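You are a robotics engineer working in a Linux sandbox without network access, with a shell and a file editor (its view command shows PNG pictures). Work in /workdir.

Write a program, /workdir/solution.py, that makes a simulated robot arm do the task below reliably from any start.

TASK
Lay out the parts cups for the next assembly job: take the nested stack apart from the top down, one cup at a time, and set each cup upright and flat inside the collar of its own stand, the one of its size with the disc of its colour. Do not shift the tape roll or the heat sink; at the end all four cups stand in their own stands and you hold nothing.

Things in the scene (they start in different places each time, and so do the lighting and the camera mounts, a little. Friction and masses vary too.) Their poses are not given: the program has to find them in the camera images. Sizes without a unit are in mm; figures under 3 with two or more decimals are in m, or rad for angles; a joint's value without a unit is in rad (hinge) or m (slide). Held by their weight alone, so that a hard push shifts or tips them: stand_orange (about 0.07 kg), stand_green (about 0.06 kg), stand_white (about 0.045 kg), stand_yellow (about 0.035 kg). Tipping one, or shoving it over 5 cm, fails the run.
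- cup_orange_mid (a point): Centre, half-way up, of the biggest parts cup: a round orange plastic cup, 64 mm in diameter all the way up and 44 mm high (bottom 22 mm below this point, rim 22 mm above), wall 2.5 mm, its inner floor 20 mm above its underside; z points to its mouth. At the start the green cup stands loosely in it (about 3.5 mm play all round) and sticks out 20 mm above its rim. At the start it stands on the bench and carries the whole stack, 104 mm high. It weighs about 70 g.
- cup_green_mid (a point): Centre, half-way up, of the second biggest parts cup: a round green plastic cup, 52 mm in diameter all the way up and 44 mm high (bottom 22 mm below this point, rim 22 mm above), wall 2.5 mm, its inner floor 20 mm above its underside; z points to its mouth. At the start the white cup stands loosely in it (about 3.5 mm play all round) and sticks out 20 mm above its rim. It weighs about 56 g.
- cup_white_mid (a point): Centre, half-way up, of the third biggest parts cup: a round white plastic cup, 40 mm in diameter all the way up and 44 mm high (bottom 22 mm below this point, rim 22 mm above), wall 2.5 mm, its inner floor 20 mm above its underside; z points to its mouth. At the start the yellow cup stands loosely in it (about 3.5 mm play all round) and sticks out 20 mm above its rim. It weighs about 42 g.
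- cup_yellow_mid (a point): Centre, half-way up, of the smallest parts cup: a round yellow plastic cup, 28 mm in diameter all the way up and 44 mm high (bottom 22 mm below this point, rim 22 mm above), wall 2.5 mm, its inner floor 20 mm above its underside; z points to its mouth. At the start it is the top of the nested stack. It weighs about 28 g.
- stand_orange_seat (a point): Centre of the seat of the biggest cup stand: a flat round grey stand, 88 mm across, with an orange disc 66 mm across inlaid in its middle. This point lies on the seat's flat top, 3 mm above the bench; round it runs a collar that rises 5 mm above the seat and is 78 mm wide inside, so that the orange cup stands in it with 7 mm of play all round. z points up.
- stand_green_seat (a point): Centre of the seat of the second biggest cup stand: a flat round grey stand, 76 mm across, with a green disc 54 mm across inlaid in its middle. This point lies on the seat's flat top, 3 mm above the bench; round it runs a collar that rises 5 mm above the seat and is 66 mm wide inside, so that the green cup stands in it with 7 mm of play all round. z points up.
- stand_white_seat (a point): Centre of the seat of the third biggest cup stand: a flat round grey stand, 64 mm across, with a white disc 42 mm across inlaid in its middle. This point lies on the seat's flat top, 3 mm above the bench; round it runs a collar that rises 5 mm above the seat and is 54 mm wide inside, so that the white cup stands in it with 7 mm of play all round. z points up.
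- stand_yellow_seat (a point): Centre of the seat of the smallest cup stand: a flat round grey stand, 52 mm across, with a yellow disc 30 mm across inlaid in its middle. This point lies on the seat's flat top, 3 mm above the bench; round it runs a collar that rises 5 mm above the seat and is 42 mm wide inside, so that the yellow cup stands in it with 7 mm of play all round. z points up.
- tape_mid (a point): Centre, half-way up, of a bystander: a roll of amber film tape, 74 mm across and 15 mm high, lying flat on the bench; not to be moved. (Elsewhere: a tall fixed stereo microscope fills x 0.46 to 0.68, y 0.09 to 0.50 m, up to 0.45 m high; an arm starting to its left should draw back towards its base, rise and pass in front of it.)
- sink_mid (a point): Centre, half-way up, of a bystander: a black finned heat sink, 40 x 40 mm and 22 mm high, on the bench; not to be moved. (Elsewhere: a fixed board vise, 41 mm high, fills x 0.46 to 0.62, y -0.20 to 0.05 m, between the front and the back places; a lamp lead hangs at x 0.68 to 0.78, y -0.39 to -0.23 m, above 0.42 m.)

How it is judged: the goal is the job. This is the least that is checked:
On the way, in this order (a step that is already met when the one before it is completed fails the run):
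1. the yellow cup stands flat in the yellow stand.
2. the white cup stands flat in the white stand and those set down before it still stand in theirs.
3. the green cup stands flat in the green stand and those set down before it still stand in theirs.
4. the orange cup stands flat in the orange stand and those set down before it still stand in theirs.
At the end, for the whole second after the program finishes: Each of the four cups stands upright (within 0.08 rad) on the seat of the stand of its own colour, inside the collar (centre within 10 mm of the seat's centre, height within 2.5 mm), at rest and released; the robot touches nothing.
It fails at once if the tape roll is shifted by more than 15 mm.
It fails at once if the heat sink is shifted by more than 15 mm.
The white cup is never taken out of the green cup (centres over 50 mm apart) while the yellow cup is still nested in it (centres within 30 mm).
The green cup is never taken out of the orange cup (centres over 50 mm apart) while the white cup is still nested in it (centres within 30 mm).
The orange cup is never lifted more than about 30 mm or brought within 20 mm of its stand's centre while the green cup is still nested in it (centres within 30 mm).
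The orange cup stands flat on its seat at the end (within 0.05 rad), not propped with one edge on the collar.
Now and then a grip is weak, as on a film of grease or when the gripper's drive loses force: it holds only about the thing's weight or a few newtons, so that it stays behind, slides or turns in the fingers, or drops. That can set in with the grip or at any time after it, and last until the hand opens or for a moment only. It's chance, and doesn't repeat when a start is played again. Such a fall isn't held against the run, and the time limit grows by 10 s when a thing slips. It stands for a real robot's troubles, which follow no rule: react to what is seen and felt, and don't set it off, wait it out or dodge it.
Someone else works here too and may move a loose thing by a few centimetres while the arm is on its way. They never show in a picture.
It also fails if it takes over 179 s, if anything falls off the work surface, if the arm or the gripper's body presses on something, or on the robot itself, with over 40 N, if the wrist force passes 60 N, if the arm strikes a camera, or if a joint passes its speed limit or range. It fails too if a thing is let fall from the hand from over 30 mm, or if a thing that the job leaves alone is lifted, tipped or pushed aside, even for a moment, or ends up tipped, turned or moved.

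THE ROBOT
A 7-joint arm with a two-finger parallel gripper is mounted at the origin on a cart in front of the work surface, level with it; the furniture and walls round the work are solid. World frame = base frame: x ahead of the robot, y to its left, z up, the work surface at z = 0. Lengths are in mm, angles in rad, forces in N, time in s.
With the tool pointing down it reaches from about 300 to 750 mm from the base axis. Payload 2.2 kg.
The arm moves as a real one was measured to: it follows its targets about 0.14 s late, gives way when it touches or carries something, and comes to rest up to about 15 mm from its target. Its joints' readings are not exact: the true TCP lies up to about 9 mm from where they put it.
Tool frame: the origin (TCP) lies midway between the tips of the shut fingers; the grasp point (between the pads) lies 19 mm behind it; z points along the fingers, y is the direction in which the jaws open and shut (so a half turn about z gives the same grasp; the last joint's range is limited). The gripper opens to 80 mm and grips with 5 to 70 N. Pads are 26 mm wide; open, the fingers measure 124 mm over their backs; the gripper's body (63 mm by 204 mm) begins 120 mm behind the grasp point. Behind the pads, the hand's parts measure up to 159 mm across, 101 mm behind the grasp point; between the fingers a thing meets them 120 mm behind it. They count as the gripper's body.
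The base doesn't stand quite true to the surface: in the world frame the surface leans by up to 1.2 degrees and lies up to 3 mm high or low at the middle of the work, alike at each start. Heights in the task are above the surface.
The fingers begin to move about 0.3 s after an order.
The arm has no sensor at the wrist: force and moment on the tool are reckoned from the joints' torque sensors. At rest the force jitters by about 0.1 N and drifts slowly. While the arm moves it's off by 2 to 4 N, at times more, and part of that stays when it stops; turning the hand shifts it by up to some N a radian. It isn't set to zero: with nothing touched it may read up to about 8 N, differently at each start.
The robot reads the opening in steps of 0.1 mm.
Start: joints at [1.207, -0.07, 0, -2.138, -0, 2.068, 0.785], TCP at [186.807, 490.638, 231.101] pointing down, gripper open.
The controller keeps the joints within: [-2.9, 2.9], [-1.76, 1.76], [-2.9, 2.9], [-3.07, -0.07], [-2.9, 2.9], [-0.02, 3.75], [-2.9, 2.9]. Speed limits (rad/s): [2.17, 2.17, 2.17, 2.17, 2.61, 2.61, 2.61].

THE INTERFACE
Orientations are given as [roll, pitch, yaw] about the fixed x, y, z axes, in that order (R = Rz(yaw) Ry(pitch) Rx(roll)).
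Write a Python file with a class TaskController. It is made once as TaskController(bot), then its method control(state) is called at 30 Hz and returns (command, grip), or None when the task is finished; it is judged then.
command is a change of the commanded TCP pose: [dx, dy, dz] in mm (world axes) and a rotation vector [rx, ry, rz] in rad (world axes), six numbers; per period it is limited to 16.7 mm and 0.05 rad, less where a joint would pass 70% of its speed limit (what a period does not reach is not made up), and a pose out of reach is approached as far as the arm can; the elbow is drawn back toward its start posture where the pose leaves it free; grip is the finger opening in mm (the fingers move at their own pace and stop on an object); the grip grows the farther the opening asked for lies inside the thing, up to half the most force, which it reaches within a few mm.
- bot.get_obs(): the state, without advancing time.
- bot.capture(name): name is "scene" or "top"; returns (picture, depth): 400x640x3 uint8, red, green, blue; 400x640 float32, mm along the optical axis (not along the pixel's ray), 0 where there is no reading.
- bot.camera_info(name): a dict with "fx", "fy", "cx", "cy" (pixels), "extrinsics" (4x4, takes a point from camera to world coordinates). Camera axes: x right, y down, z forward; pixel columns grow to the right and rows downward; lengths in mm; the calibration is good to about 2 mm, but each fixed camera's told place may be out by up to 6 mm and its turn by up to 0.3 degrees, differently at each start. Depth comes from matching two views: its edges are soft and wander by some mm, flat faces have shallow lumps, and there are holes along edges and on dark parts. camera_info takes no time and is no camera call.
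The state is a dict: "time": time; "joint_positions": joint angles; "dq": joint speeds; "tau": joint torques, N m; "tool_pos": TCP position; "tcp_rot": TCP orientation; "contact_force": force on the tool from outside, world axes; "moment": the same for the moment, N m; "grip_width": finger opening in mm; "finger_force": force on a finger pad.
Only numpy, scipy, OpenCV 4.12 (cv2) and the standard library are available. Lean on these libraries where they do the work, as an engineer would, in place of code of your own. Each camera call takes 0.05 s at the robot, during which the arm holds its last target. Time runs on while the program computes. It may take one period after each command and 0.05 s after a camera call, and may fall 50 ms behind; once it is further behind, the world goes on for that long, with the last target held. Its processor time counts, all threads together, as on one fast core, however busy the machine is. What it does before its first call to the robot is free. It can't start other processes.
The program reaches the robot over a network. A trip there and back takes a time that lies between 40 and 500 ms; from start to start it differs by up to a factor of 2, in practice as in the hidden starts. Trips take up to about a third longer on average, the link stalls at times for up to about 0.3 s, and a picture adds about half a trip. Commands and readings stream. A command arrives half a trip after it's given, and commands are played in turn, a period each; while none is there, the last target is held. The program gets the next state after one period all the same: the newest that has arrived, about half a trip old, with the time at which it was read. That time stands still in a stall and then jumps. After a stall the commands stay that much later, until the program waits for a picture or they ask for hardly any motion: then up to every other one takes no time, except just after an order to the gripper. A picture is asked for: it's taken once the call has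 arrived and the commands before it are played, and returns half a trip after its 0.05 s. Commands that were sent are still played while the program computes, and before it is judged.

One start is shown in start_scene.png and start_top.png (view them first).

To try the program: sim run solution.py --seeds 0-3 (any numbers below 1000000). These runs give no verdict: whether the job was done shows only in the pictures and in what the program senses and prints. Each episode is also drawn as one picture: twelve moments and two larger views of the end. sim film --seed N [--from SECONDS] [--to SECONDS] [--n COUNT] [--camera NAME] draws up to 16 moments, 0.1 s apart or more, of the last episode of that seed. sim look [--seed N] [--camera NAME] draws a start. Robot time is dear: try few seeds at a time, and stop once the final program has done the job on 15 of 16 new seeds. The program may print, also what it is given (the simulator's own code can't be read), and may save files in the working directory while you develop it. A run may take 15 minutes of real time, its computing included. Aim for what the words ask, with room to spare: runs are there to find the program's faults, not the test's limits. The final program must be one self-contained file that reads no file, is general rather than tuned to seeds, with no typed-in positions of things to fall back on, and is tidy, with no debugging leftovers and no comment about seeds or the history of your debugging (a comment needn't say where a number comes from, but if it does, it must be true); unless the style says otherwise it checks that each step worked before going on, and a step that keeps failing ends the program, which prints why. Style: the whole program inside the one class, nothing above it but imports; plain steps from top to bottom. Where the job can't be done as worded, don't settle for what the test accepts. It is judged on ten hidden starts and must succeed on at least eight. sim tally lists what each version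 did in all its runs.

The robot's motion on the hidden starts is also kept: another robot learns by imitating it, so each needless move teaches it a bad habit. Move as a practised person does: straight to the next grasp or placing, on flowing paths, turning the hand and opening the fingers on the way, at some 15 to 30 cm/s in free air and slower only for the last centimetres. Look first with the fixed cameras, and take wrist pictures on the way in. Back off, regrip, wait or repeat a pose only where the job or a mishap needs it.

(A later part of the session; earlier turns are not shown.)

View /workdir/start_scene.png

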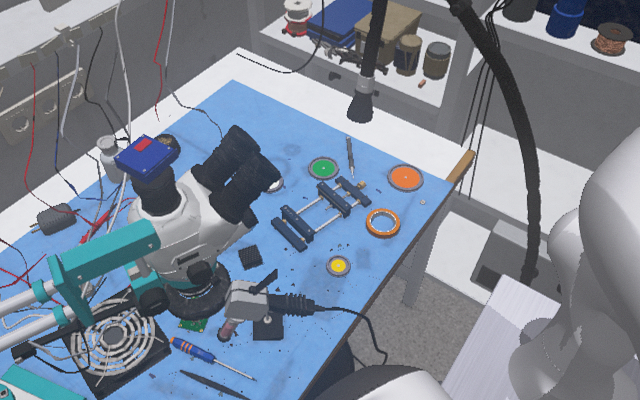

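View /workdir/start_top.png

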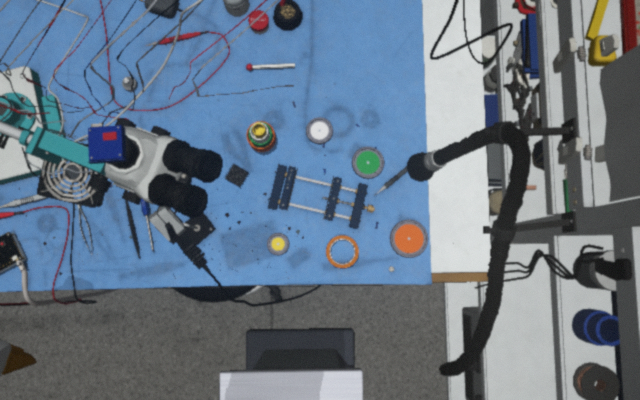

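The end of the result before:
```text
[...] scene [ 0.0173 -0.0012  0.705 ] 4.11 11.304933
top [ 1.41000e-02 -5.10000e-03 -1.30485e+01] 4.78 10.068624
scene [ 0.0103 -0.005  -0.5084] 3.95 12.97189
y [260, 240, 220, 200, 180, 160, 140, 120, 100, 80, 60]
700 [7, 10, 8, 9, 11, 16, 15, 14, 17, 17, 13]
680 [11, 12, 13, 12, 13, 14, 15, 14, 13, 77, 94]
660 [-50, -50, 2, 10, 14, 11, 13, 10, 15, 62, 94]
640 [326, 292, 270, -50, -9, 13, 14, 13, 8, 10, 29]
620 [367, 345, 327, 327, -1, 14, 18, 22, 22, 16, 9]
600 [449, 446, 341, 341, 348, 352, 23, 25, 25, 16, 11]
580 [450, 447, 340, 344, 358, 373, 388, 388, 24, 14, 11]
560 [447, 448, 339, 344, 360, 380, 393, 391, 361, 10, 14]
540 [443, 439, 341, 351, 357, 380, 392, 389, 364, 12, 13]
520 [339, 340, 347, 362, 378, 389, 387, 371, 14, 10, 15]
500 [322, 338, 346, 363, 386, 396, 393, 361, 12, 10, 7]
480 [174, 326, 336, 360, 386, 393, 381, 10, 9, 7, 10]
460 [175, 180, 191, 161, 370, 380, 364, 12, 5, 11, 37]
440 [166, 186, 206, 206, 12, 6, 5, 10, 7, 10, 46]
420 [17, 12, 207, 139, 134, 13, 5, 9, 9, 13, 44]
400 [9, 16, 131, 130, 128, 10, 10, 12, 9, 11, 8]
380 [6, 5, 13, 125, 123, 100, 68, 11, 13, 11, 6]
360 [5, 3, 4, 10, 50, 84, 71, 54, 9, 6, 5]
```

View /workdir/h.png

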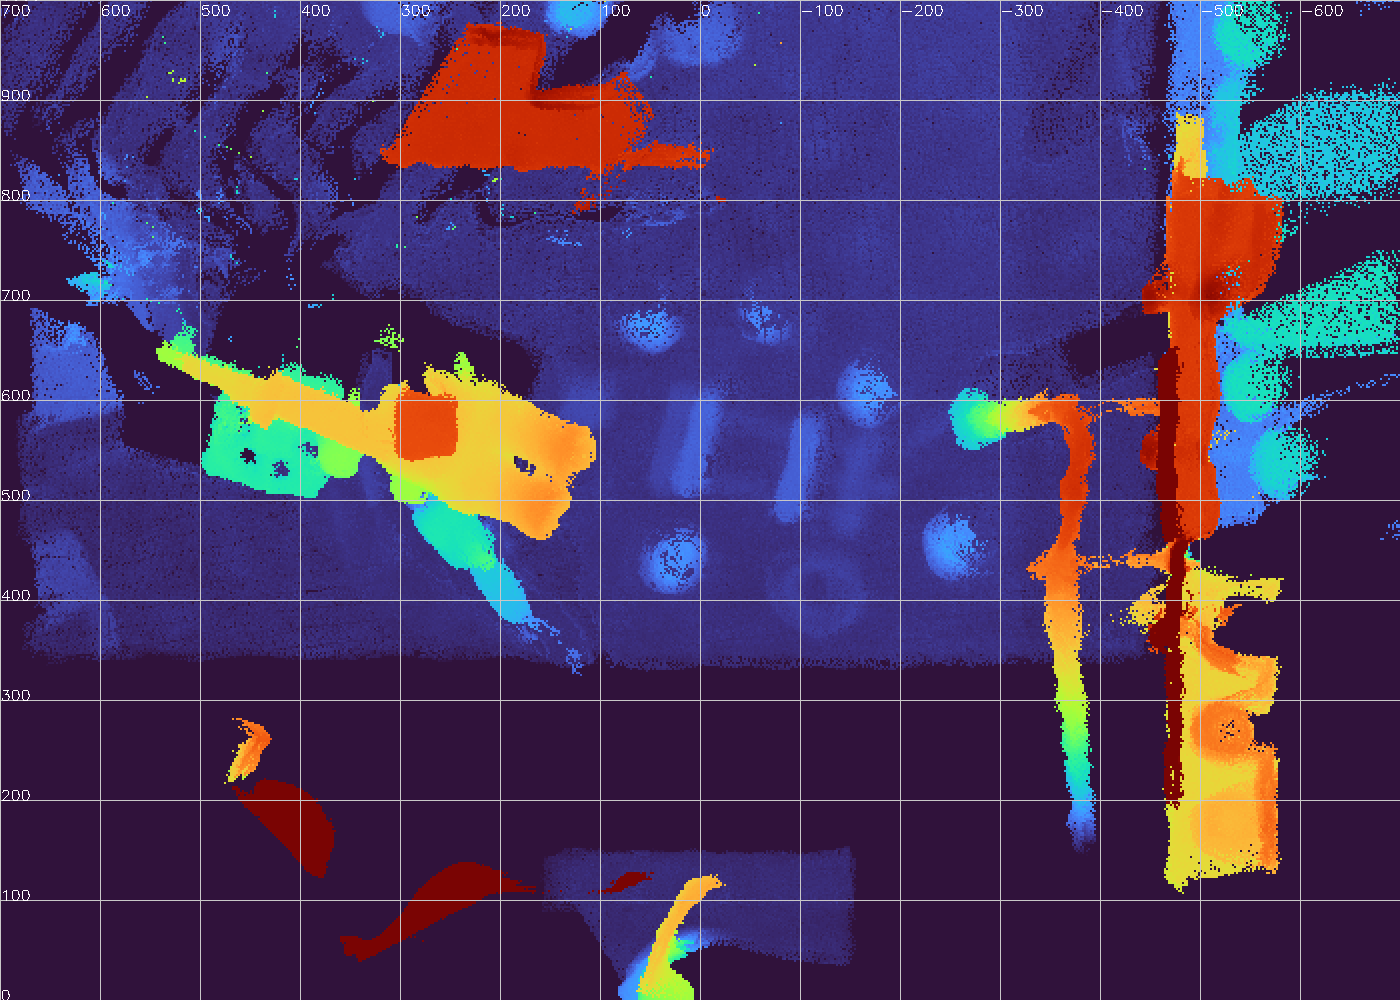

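```bash
cd /workdir; mkdir -p e; cat > tour.py <<'E'
import numpy as np, pickle, os
from scipy.spatial.transform import Rotation as Ro
class TaskController:
    def __init__(s,bot):
        s.bot=bot; s.g=s.run(); s.log=[]; s.shots=[]; s.grip=80
    def control(s,st):
        s.st=st
        c=next(s.g,None)
        if c is None:
            pickle.dump((s.log,s.shots),open('e/tour%d.pkl'%len(os.listdir('e')),'wb')); return None
        s.log.append((st,s.p.copy())); return c,s.grip
    def go(s,q,T):
        q=np.array(q,float); q[3]=np.radians(q[3]); a=s.p.copy(); n=int(T*30)
        for i in range(1,n+1):
            u=i/n; u=u*u*(3-2*u); p=a+(q-a)*u; d=p-s.p; s.p=p
            yield [d[0],d[1],d[2],0,0,d[3]]
    def wait(s,T):
        for i in range(int(T*30)): yield [0]*6
    def shot(s):
        yield from s.wait(.8)
        s.shots.append({'st':s.st,'p':s.p.copy(),**{c:(s.bot.capture(c),s.bot.camera_info(c)) for c in ('top','scene')}})
        print(s.p.round(1),(s.st['tool_pos']-s.p[:3]).round(1),s.st['tcp_rot'].round(3),s.st['contact_force'].round(1))
    def run(s):
        s.p=np.r_[s.st['tool_pos'],s.st['tcp_rot'][2]]
        yield from s.shot()
        yield from s.go([270,280,240,69],1.3)
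        yield from s.go([350,40,200,85],1.4)
        yield from s.shot()
        for q in ([438,25,135,90],[560,-20,135,90],[672,48,135,90],[672,-20,135,90],[683,-62,135,90],[607,-168,135,90],[520,-190,135,120],[458,-250,135,150]):
            yield from s.go(q,1.2); yield from s.shot()
        s.grip=0
        yield from s.wait(2)
        yield from s.shot()
        s.grip=80
        yield from s.wait(2)
E
sim run tour.py --seeds 0; cat > v2.py <<'E'
import pickle,cv2,numpy as np,sys
log,sh=pickle.load(open(sys.argv[1],'rb'))
for c,(y0,x0) in (('top',(60,170)),('scene',(60,200))):
    L=[]
    for s in sh:
        im=s[c][0][0][...,::-1]
        o=cv2.resize(im[y0:y0+260,x0:x0+290],None,fx=1.7,fy=1.7,interpolation=cv2.INTER_CUBIC)
        I=s[c][1]; X=np.linalg.inv(I['extrinsics'])@np.r_[s['st']['tool_pos'],1]
        cv2.circle(o,(int((X[0]/X[2]*I['fx']+I['cx']-x0+.5)*1.7),int((X[1]/X[2]*I['fy']+I['cy']-y0+.5)*1.7)),3,(0,0,255),-1)
        L.append(o)
    while len(L)%4: L.append(L[0]*0)
    cv2.imwrite(c+'.png',np.vstack([np.hstack(L[i:i+4]) for i in range(0,len(L),4)]))
E
python3 v2.py e/tour0.pkl; ls pics
```

View /workdir/top.png

View /workdir/scene.png

```text
seed 0: ran (34.6 s, 0.17 s of it while the program computed)
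  peaks (forces smoothed over 0.04 s; joint_speed as a share of its limit): {'wrist_N': 1.13, 'joint_speed': 0.32}
  printed:
    [187.3 490.6 231.    1.2] [0. 0. 0.] [-3.142  0.     1.206] [ 1.5  0.6 -1.6]
    [350.   40.  200.    1.5] [-0.9  0.5  2.1] [-3.139  0.006  1.479] [-2.2  1.6 -2.9]
    [438.   25.  135.    1.6] [-5.4 -0.  -1.3] [-3.14   0.01   1.566] [-0.8  1.9 -3.3]
    [560.  -20.  135.    1.6] [-3.1 -0.4 -2.7] [3.135 0.015 1.566] [-2.3  0.8 -1.1]
    [672.   48.  135.    1.6] [-3.  -3.5 -2.7] [3.135 0.01  1.589] [-1.5  1.2 -1.8]
    [672.  -20.  135.    1.6] [-1.8  0.4 -2.7] [3.136 0.01  1.56 ] [-2.   0.8 -2. ]
    [683.  -62.  135.    1.6] [-3.8  1.9 -2.1] [3.137 0.009 1.561] [-2.   0.6 -2.6]
    [ 607.  -168.   135.     1.6] [ 4.9 -1.4 -5.9] [-3.128  0.007  1.561] [-2.1  1.9 -1.9]
    [ 520.  -190.   135.     2.1] [ 5.8  2.9 -5.4] [-3.137 -0.014  2.079] [-6.4 -1.9 -2.3]
    [ 458.  -250.   135.     2.6] [ 6.2  2.  -5.6] [ 3.135 -0.015  2.603] [-10.3  -5.2  -3.2]
    [ 458.  -250.   135.     2.6] [ 6.4  2.5 -5.6] [ 3.134 -0.015  2.604] [-9.4 -4.8 -2.9]
seed 0 drawn, picture: /workdir/pics/film_7_0.png
1 run
film_7_0.png
```

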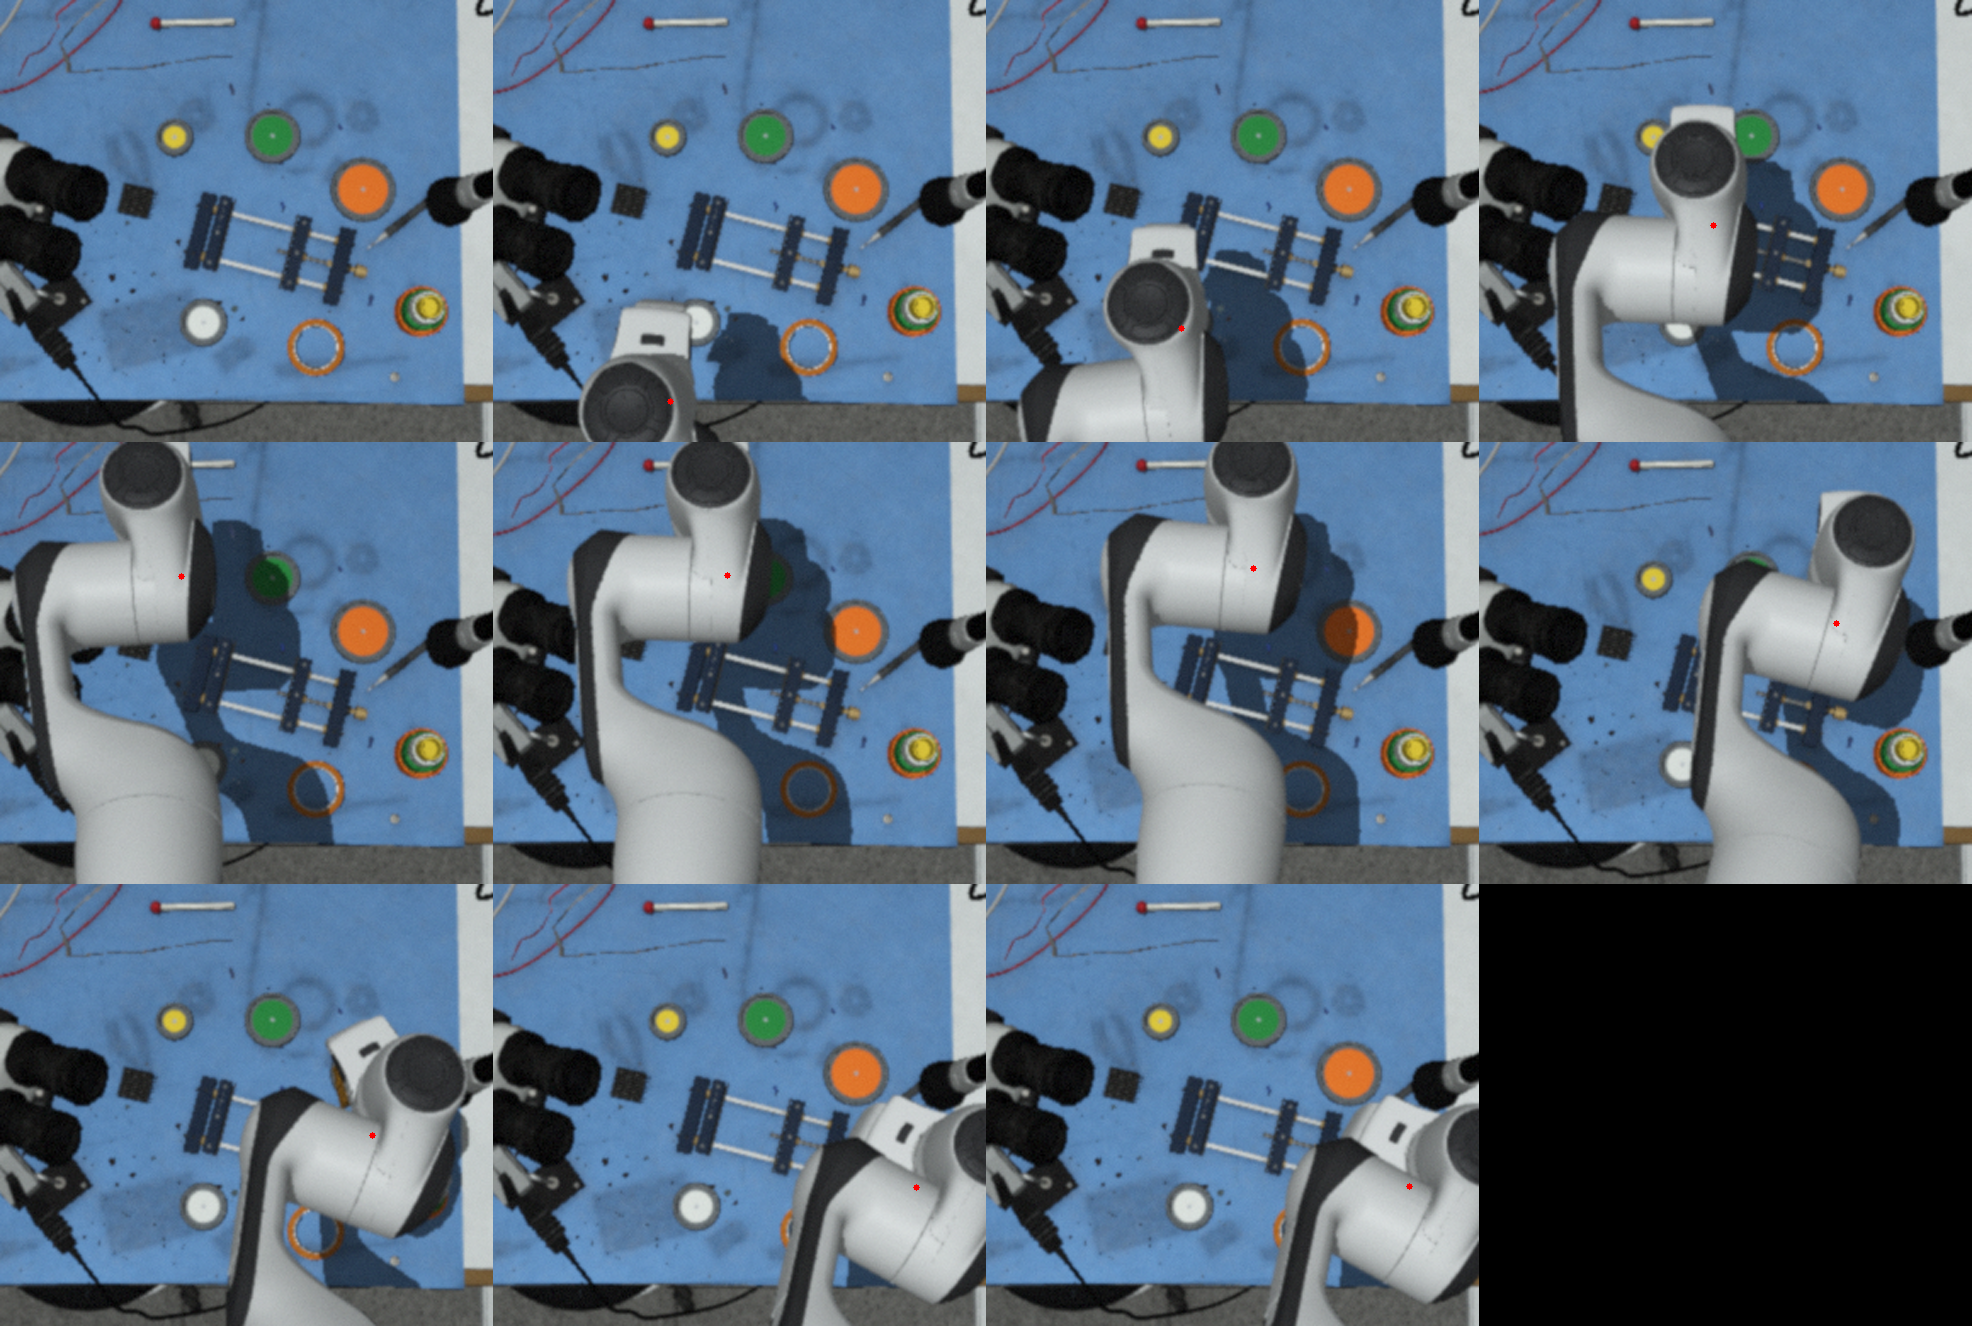

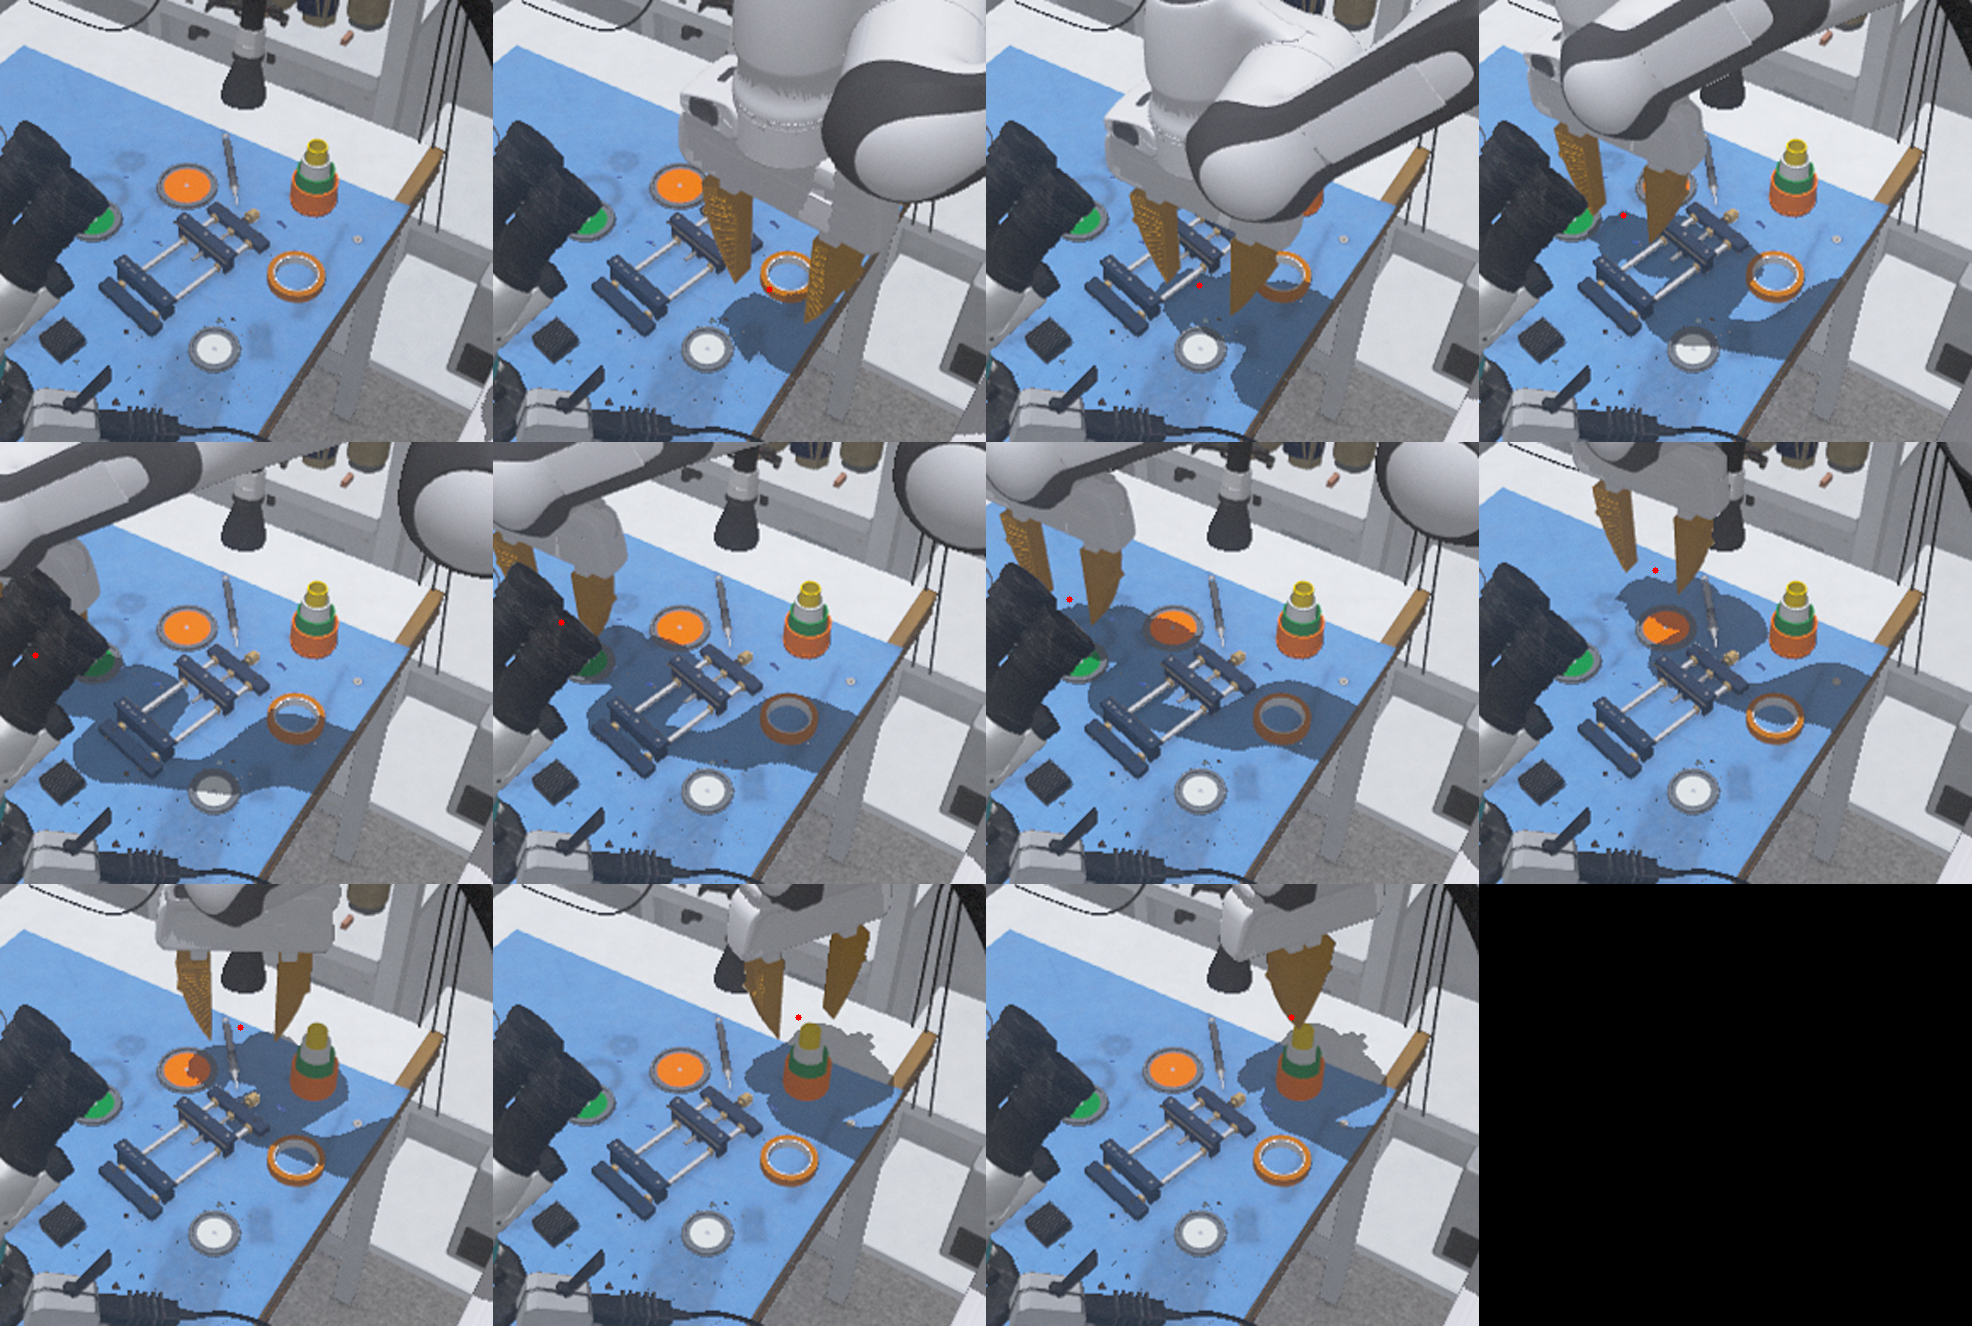

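View /workdir/pics/film_7_0.png

```bash
cd /workdir; cat > a.py <<'E'
import pickle,numpy as np
np.set_printoptions(suppress=True,linewidth=200,precision=2)
log,sh=pickle.load(open('e/tour0.pkl','rb'))
for i,(st,p) in enumerate(log):
    if (150<i<330 and i%3==0) or (i>len(log)-150 and i%4==0): print(i,round(st['time'],3),p[:3],st['tool_pos'],st['contact_force'],st['grip_width'],st['finger_force'])
for s in sh: print(s['st']['joint_positions'])
E
python3 a.py
```

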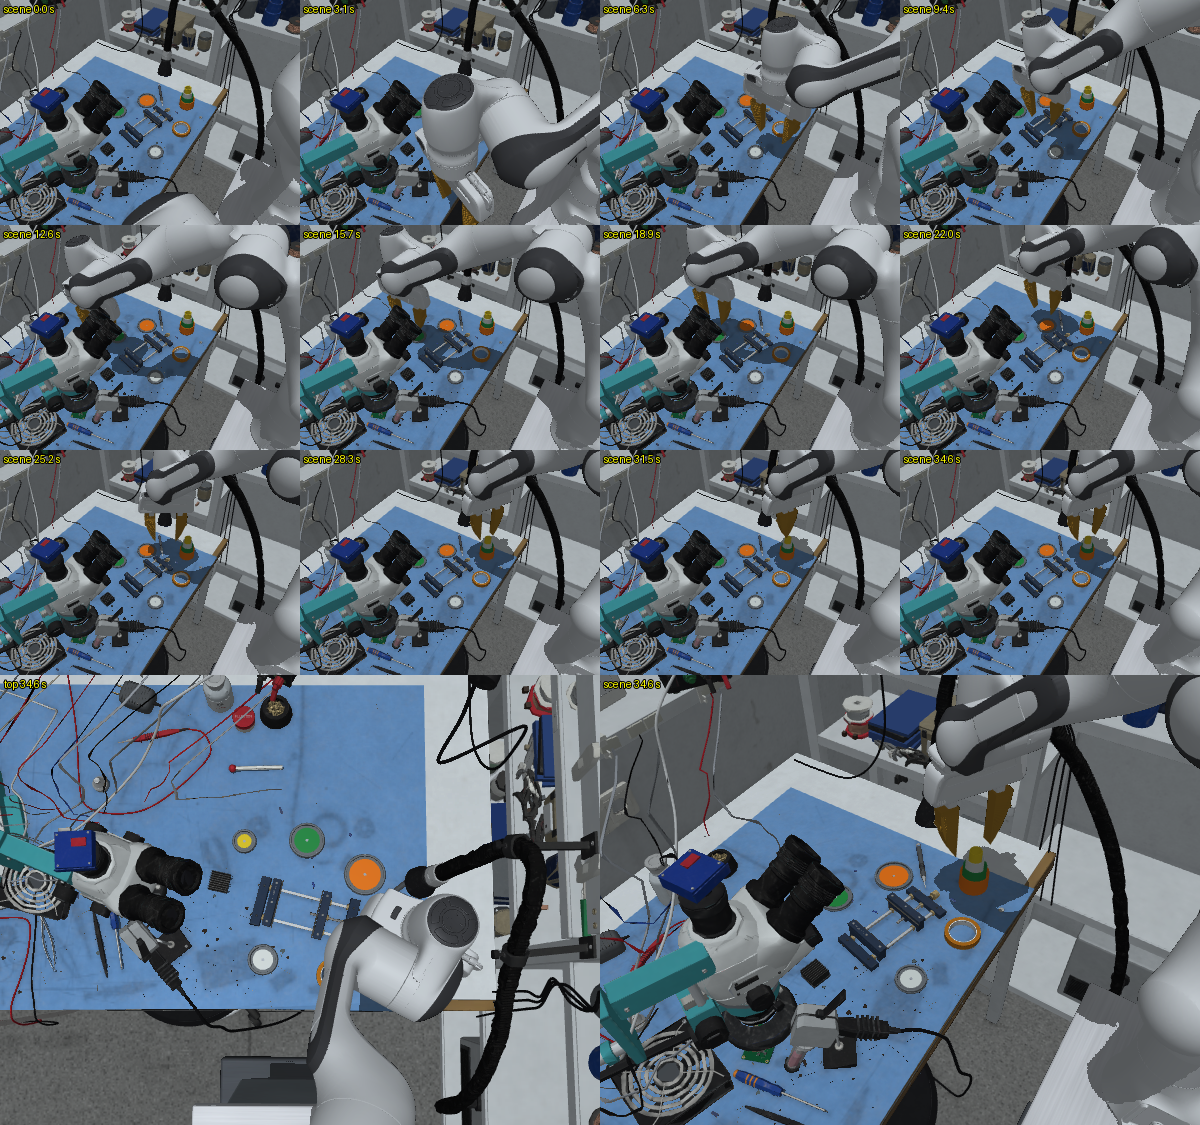

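```text
153 6.417 [418.37  28.35 149.5 ] [370.76  37.17 181.03] [-4.24  1.09 -1.8 ] 79.992 0.0
156 6.525 [426.89  26.89 143.2 ] [380.37  35.68 172.62] [-2.02  0.57 -2.9 ] 79.992 0.0
159 6.608 [433.38  25.79 138.41] [388.86  34.52 166.36] [-2.83  1.56 -2.38] 79.992 0.0
162 6.725 [437.22  25.13 135.58] [401.11  32.67 157.53] [-1.99  2.07 -2.78] 79.992 0.0
165 6.825 [438.  25. 135.] [410.97  30.82 150.08] [-1.76  1.99 -2.5 ] 79.992 0.0
168 6.925 [438.  25. 135.] [419.47  28.78 143.26] [-2.37  2.18 -1.8 ] 79.992 0.0
171 7.025 [438.  25. 135.] [425.98  26.71 137.73] [-2.25 -0.04 -4.18] 79.992 0.0
174 7.125 [438.  25. 135.] [429.91  25.24 134.15] [-2.87  2.86 -0.8 ] 79.992 0.0
177 7.217 [438.  25. 135.] [431.5   24.77 132.79] [-1.82  3.18 -2.46] 79.992 0.0
180 7.325 [438.  25. 135.] [432.2   24.92 132.87] [-1.81  1.37 -3.06] 79.992 0.0
183 7.417 [438.  25. 135.] [432.43  25.05 133.22] [-2.    1.03 -2.86] 79.992 0.0
186 7.525 [438.  25. 135.] [432.53  25.04 133.49] [-0.97  1.34 -2.88] 79.992 0.0
189 7.625 [438.28  24.9  135.  ] [432.6   24.98 133.71] [-0.77  1.88 -3.34] 79.992 0.0
192 8.433 [442.18  23.46 135.  ] [432.84  24.77 134.4 ] [-0.69  2.11 -2.58] 79.992 0.0
195 8.525 [450.04  20.56 135.  ] [432.85  24.78 134.4 ] [-0.69  2.12 -2.59] 79.992 0.0
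198 8.625 [461.01  16.51 135.  ] [432.85  24.8  134.41] [-0.78  1.89 -2.79] 79.992 0.0
201 8.725 [474.24  11.63 135.  ] [433.19  24.66 134.6 ] [-1.42  2.01 -2.46] 79.992 0.0
204 8.825 [488.88   6.23 135.  ] [435.85  23.58 135.41] [-3.06  2.76 -3.07] 79.992 0.0
207 8.917 [504.08   0.63 135.  ] [441.55  21.28 136.6 ] [-3.46  1.27 -1.71] 79.992 0.0
210 9.008 [519.    -4.88 135.  ] [450.43  17.72 137.81] [-5.1   0.63 -2.21] 79.992 0.0
213 9.133 [532.79  -9.96 135.  ] [466.67  11.48 138.81] [-3.53  2.51 -2.1 ] 79.992 0.0
216 9.208 [544.6  -14.32 135.  ] [478.06   7.24 138.92] [-3.29  1.69 -1.97] 79.992 0.0
219 9.325 [553.59 -17.64 135.  ] [496.19   0.26 138.35] [-2.42  2.38 -2.36] 79.992 0.0
222 9.425 [558.91 -19.6  135.  ] [511.21  -5.6  137.57] [-4.57  0.74 -2.54] 79.992 0.0
225 9.525 [560. -20. 135.] [525.22 -10.96 136.71] [-2.12  1.16 -2.1 ] 79.992 0.0
228 9.633 [560. -20. 135.] [538.35 -15.87 135.68] [-3.23  1.57 -2.59] 79.992 0.0
231 9.717 [560. -20. 135.] [546.38 -18.78 134.82] [-2.07  0.86 -3.2 ] 79.992 0.0
234 9.8 [560. -20. 135.] [552.1  -20.77 133.89] [-1.49  0.96 -1.48] 79.992 0.0
237 9.925 [560. -20. 135.] [556.14 -21.8  132.64] [-2.32  0.49  0.29] 79.992 0.0
240 10.025 [560. -20. 135.] [556.82 -21.42 132.3 ] [-3.91  0.12 -1.6 ] 79.992 0.0
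243 10.125 [560. -20. 135.] [556.88 -20.88 132.37] [-2.63  1.87 -0.82] 79.992 0.0
246 10.225 [560. -20. 135.] [556.92 -20.57 132.38] [-2.51  0.85 -1.48] 79.992 0.0
249 10.325 [560.25 -19.85 135.  ] [556.94 -20.43 132.34] [-2.34  0.77 -1.07] 79.992 0.0
252 11.133 [563.84 -17.67 135.  ] [557.03 -20.   132.23] [-2.4   1.1  -1.35] 79.992 0.0
255 11.233 [571.06 -13.29 135.  ] [557.03 -19.99 132.22] [-2.43  1.19 -1.41] 79.992 0.0
258 11.342 [581.12  -7.17 135.  ] [557.1  -19.88 132.29] [-3.03  1.35 -1.94] 79.992 0.0
261 11.442 [593.27   0.2  135.  ] [557.96 -18.92 133.  ] [-3.05  0.96 -2.67] 79.992 0.0
264 11.542 [606.71   8.36 135.  ] [561.29 -16.38 134.41] [-2.22  1.69 -1.88] 79.992 0.0
267 11.625 [620.66  16.83 135.  ] [566.48 -12.93 135.68] [-4.07  1.29 -2.06] 79.992 0.0
270 11.742 [634.36  25.15 135.  ] [576.8   -6.38 136.83] [-3.34 -0.37 -2.26] 79.992 0.0
273 11.817 [647.02  32.83 135.  ] [584.86  -1.49 137.09] [-3.19  1.7  -2.67] 79.992 0.0
276 11.925 [657.87  39.42 135.  ] [598.23   6.45 137.09] [-2.43  1.74 -1.83] 79.992 0.0
279 12.033 [666.12  44.43 135.  ] [612.84  14.96 136.77] [-2.73  1.82 -3.18] 79.992 0.0
282 12.133 [671.    47.39 135.  ] [626.41  22.7  136.25] [-3.35  1.37 -2.45] 79.992 0.0
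285 12.242 [672.  48. 135.] [640.18  30.36 135.46] [-3.45  2.12 -0.75] 79.992 0.0
288 12.333 [672.  48. 135.] [650.34  35.87 134.64] [-2.94  1.77 -0.66] 79.992 0.0
291 12.45 [672.  48. 135.] [660.39  41.   133.48] [-2.19  1.94 -2.9 ] 79.992 0.0
294 12.542 [672.  48. 135.] [665.4   43.19 132.52] [-1.94  1.62 -2.16] 79.992 0.0
297 12.625 [672.  48. 135.] [667.73  43.91 131.84] [-2.62  1.98 -2.96] 79.992 0.0
300 12.708 [672.  48. 135.] [668.65  44.04 131.61] [-2.29  1.83 -2.38] 79.992 0.0
303 12.842 [672.  48. 135.] [668.93  44.12 132.02] [-1.89  2.04 -2.2 ] 79.992 0.0
306 12.942 [672.  48. 135.] [669.02  44.34 132.25] [-2.02  1.23 -2.07] 79.992 0.0
309 13.008 [672.    47.85 135.  ] [669.03  44.54 132.3 ] [-1.52  1.2  -1.81] 79.992 0.0
312 13.808 [672.    45.67 135.  ] [668.93  45.73 132.28] [-3.49  0.77 -1.89] 79.992 0.0
315 13.917 [672.    41.29 135.  ] [668.93  45.73 132.28] [-3.51  0.82 -1.86] 79.992 0.0
318 14.033 [672.    35.17 135.  ] [668.93  45.74 132.27] [-3.53  0.92 -1.81] 79.992 0.0
321 14.133 [672.   27.8 135. ] [668.95  45.62 132.28] [-3.61  1.24 -1.94] 79.992 0.0
324 14.217 [672.    19.64 135.  ] [669.02  44.54 132.28] [-3.73  1.53 -1.91] 79.992 0.0
327 14.333 [672.    11.17 135.  ] [669.29  40.19 132.27] [-3.03  1.23 -2.79] 79.992 0.0
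604 26.525 [ 458. -250.  135.] [ 464.18 -247.99  129.39] [-10.09  -4.95  -3.06] 79.992 0.0
608 26.667 [ 458. -250.  135.] [ 464.19 -247.99  129.39] [-10.26  -5.22  -3.19] 79.992 0.0
612 27.658 [ 458. -250.  135.] [ 464.23 -247.93  129.39] [-9.83 -5.22 -3.28] 79.992 0.0
616 27.775 [ 458. -250.  135.] [ 464.22 -247.93  129.39] [-9.87 -5.28 -3.35] 79.992 0.0
620 27.908 [ 458. -250.  135.] [ 464.24 -247.88  129.39] [-9.89 -5.05 -3.2 ] 79.992 0.0
624 28.058 [ 458. -250.  135.] [ 464.32 -247.75  129.39] [-10.11  -5.16  -3.05] 79.58800000000001 0.0
628 28.192 [ 458. -250.  135.] [ 464.35 -247.69  129.39] [-10.22  -5.03  -3.04] 69.185 0.0
632 28.333 [ 458. -250.  135.] [ 464.34 -247.7   129.38] [-10.07  -5.04  -2.94] 55.146 0.0
636 28.417 [ 458. -250.  135.] [ 464.34 -247.7   129.38] [-10.07  -4.96  -2.86] 46.864000000000004 0.0
640 28.417 [ 458. -250.  135.] [ 464.34 -247.7   129.38] [-10.07  -4.96  -2.86] 46.864000000000004 0.0
644 28.725 [ 458. -250.  135.] [ 464.36 -247.68  129.39] [-9.66 -4.83 -2.94] 16.059 0.0
648 28.842 [ 458. -250.  135.] [ 464.36 -247.69  129.38] [-9.68 -4.65 -3.02] 4.343000000000001 0.0
652 28.983 [ 458. -250.  135.] [ 464.38 -247.65  129.38] [-9.7  -4.98 -2.87] 0.505 0.0
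656 29.125 [ 458. -250.  135.] [ 464.38 -247.63  129.37] [-9.69 -5.   -2.65] 0.505 0.0
660 29.258 [ 458. -250.  135.] [ 464.38 -247.63  129.37] [-9.67 -5.04 -2.9 ] 0.505 0.0
664 29.392 [ 458. -250.  135.] [ 464.39 -247.62  129.37] [-9.71 -5.06 -3.01] 0.505 0.0
668 29.525 [ 458. -250.  135.] [ 464.4  -247.61  129.37] [-9.7  -5.07 -2.96] 0.505 0.0
672 29.658 [ 458. -250.  135.] [ 464.41 -247.59  129.37] [-9.66 -5.14 -3.11] 0.505 0.0
676 29.783 [ 458. -250.  135.] [ 464.41 -247.59  129.37] [-9.73 -4.86 -3.05] 0.505 0.0
680 29.925 [ 458. -250.  135.] [ 464.42 -247.57  129.37] [-9.72 -4.82 -3.08] 0.505 0.0
684 30.025 [ 458. -250.  135.] [ 464.43 -247.56  129.37] [-9.57 -4.82 -3.01] 0.505 0.0
688 30.15 [ 458. -250.  135.] [ 464.44 -247.54  129.37] [-9.55 -4.85 -2.83] 0.505 0.0
692 30.15 [ 458. -250.  135.] [ 464.44 -247.54  129.37] [-9.55 -4.85 -2.83] 0.505 0.0
696 31.133 [ 458. -250.  135.] [ 464.46 -247.51  129.36] [-9.28 -4.82 -2.53] 0.505 0.0
700 31.267 [ 458. -250.  135.] [ 464.46 -247.5   129.37] [-9.16 -4.83 -2.62] 0.505 0.0
704 31.4 [ 458. -250.  135.] [ 464.46 -247.49  129.36] [-9.16 -4.77 -2.55] 0.505 0.0
708 31.517 [ 458. -250.  135.] [ 464.46 -247.49  129.36] [-9.2  -4.77 -2.55] 0.505 0.0
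712 31.658 [ 458. -250.  135.] [ 464.46 -247.49  129.36] [-9.28 -4.82 -2.55] 9.696 0.0
716 31.775 [ 458. -250.  135.] [ 464.47 -247.49  129.36] [-9.25 -4.83 -2.44] 21.108999999999998 0.0
720 31.817 [ 458. -250.  135.] [ 464.47 -247.49  129.37] [-9.18 -4.85 -2.45] 25.25 0.0
724 32.067 [ 458. -250.  135.] [ 464.47 -247.47  129.36] [-9.1  -4.77 -2.44] 50.298 0.0
728 32.192 [ 458. -250.  135.] [ 464.48 -247.47  129.37] [-9.08 -4.81 -2.43] 62.822 0.0
732 32.333 [ 458. -250.  135.] [ 464.48 -247.46  129.36] [-9.16 -4.68 -2.33] 76.659 0.0
736 32.467 [ 458. -250.  135.] [ 464.49 -247.45  129.36] [-9.16 -4.68 -2.38] 79.79 0.0
740 32.608 [ 458. -250.  135.] [ 464.49 -247.46  129.36] [-9.16 -4.79 -2.38] 79.992 0.0
744 32.733 [ 458. -250.  135.] [ 464.49 -247.45  129.36] [-9.14 -4.74 -2.26] 79.992 0.0
748 32.858 [ 458. -250.  135.] [ 464.49 -247.45  129.36] [-9.4  -4.68 -2.15] 79.992 0.0
752 33.0 [ 458. -250.  135.] [ 464.5  -247.44  129.36] [-9.42 -4.75 -2.03] 79.992 0.0
[ 1.21 -0.07 -0.   -2.14  0.    2.07  0.78]
[ 0.52 -0.63 -0.38 -2.69 -0.26  2.08 -0.36]
[ 0.33 -0.21 -0.27 -2.56 -0.09  2.35 -0.65]
[ 0.14  0.14 -0.17 -2.16  0.01  2.3  -0.82]
[ 0.12  0.45 -0.05 -1.68  0.01  2.14 -0.74]
[ 0.02  0.45 -0.05 -1.68  0.01  2.14 -0.81]
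[-0.05  0.49 -0.05 -1.63  0.01  2.12 -0.87]
[-0.21  0.37 -0.06 -1.83  0.01  2.18 -1.05]
[-0.32  0.16 -0.03 -2.13  0.01  2.27 -1.65]
[-0.44  0.07 -0.05 -2.24  0.01  2.3  -2.32]
[-0.46  0.07 -0.03 -2.24  0.01  2.3  -2.32]
```

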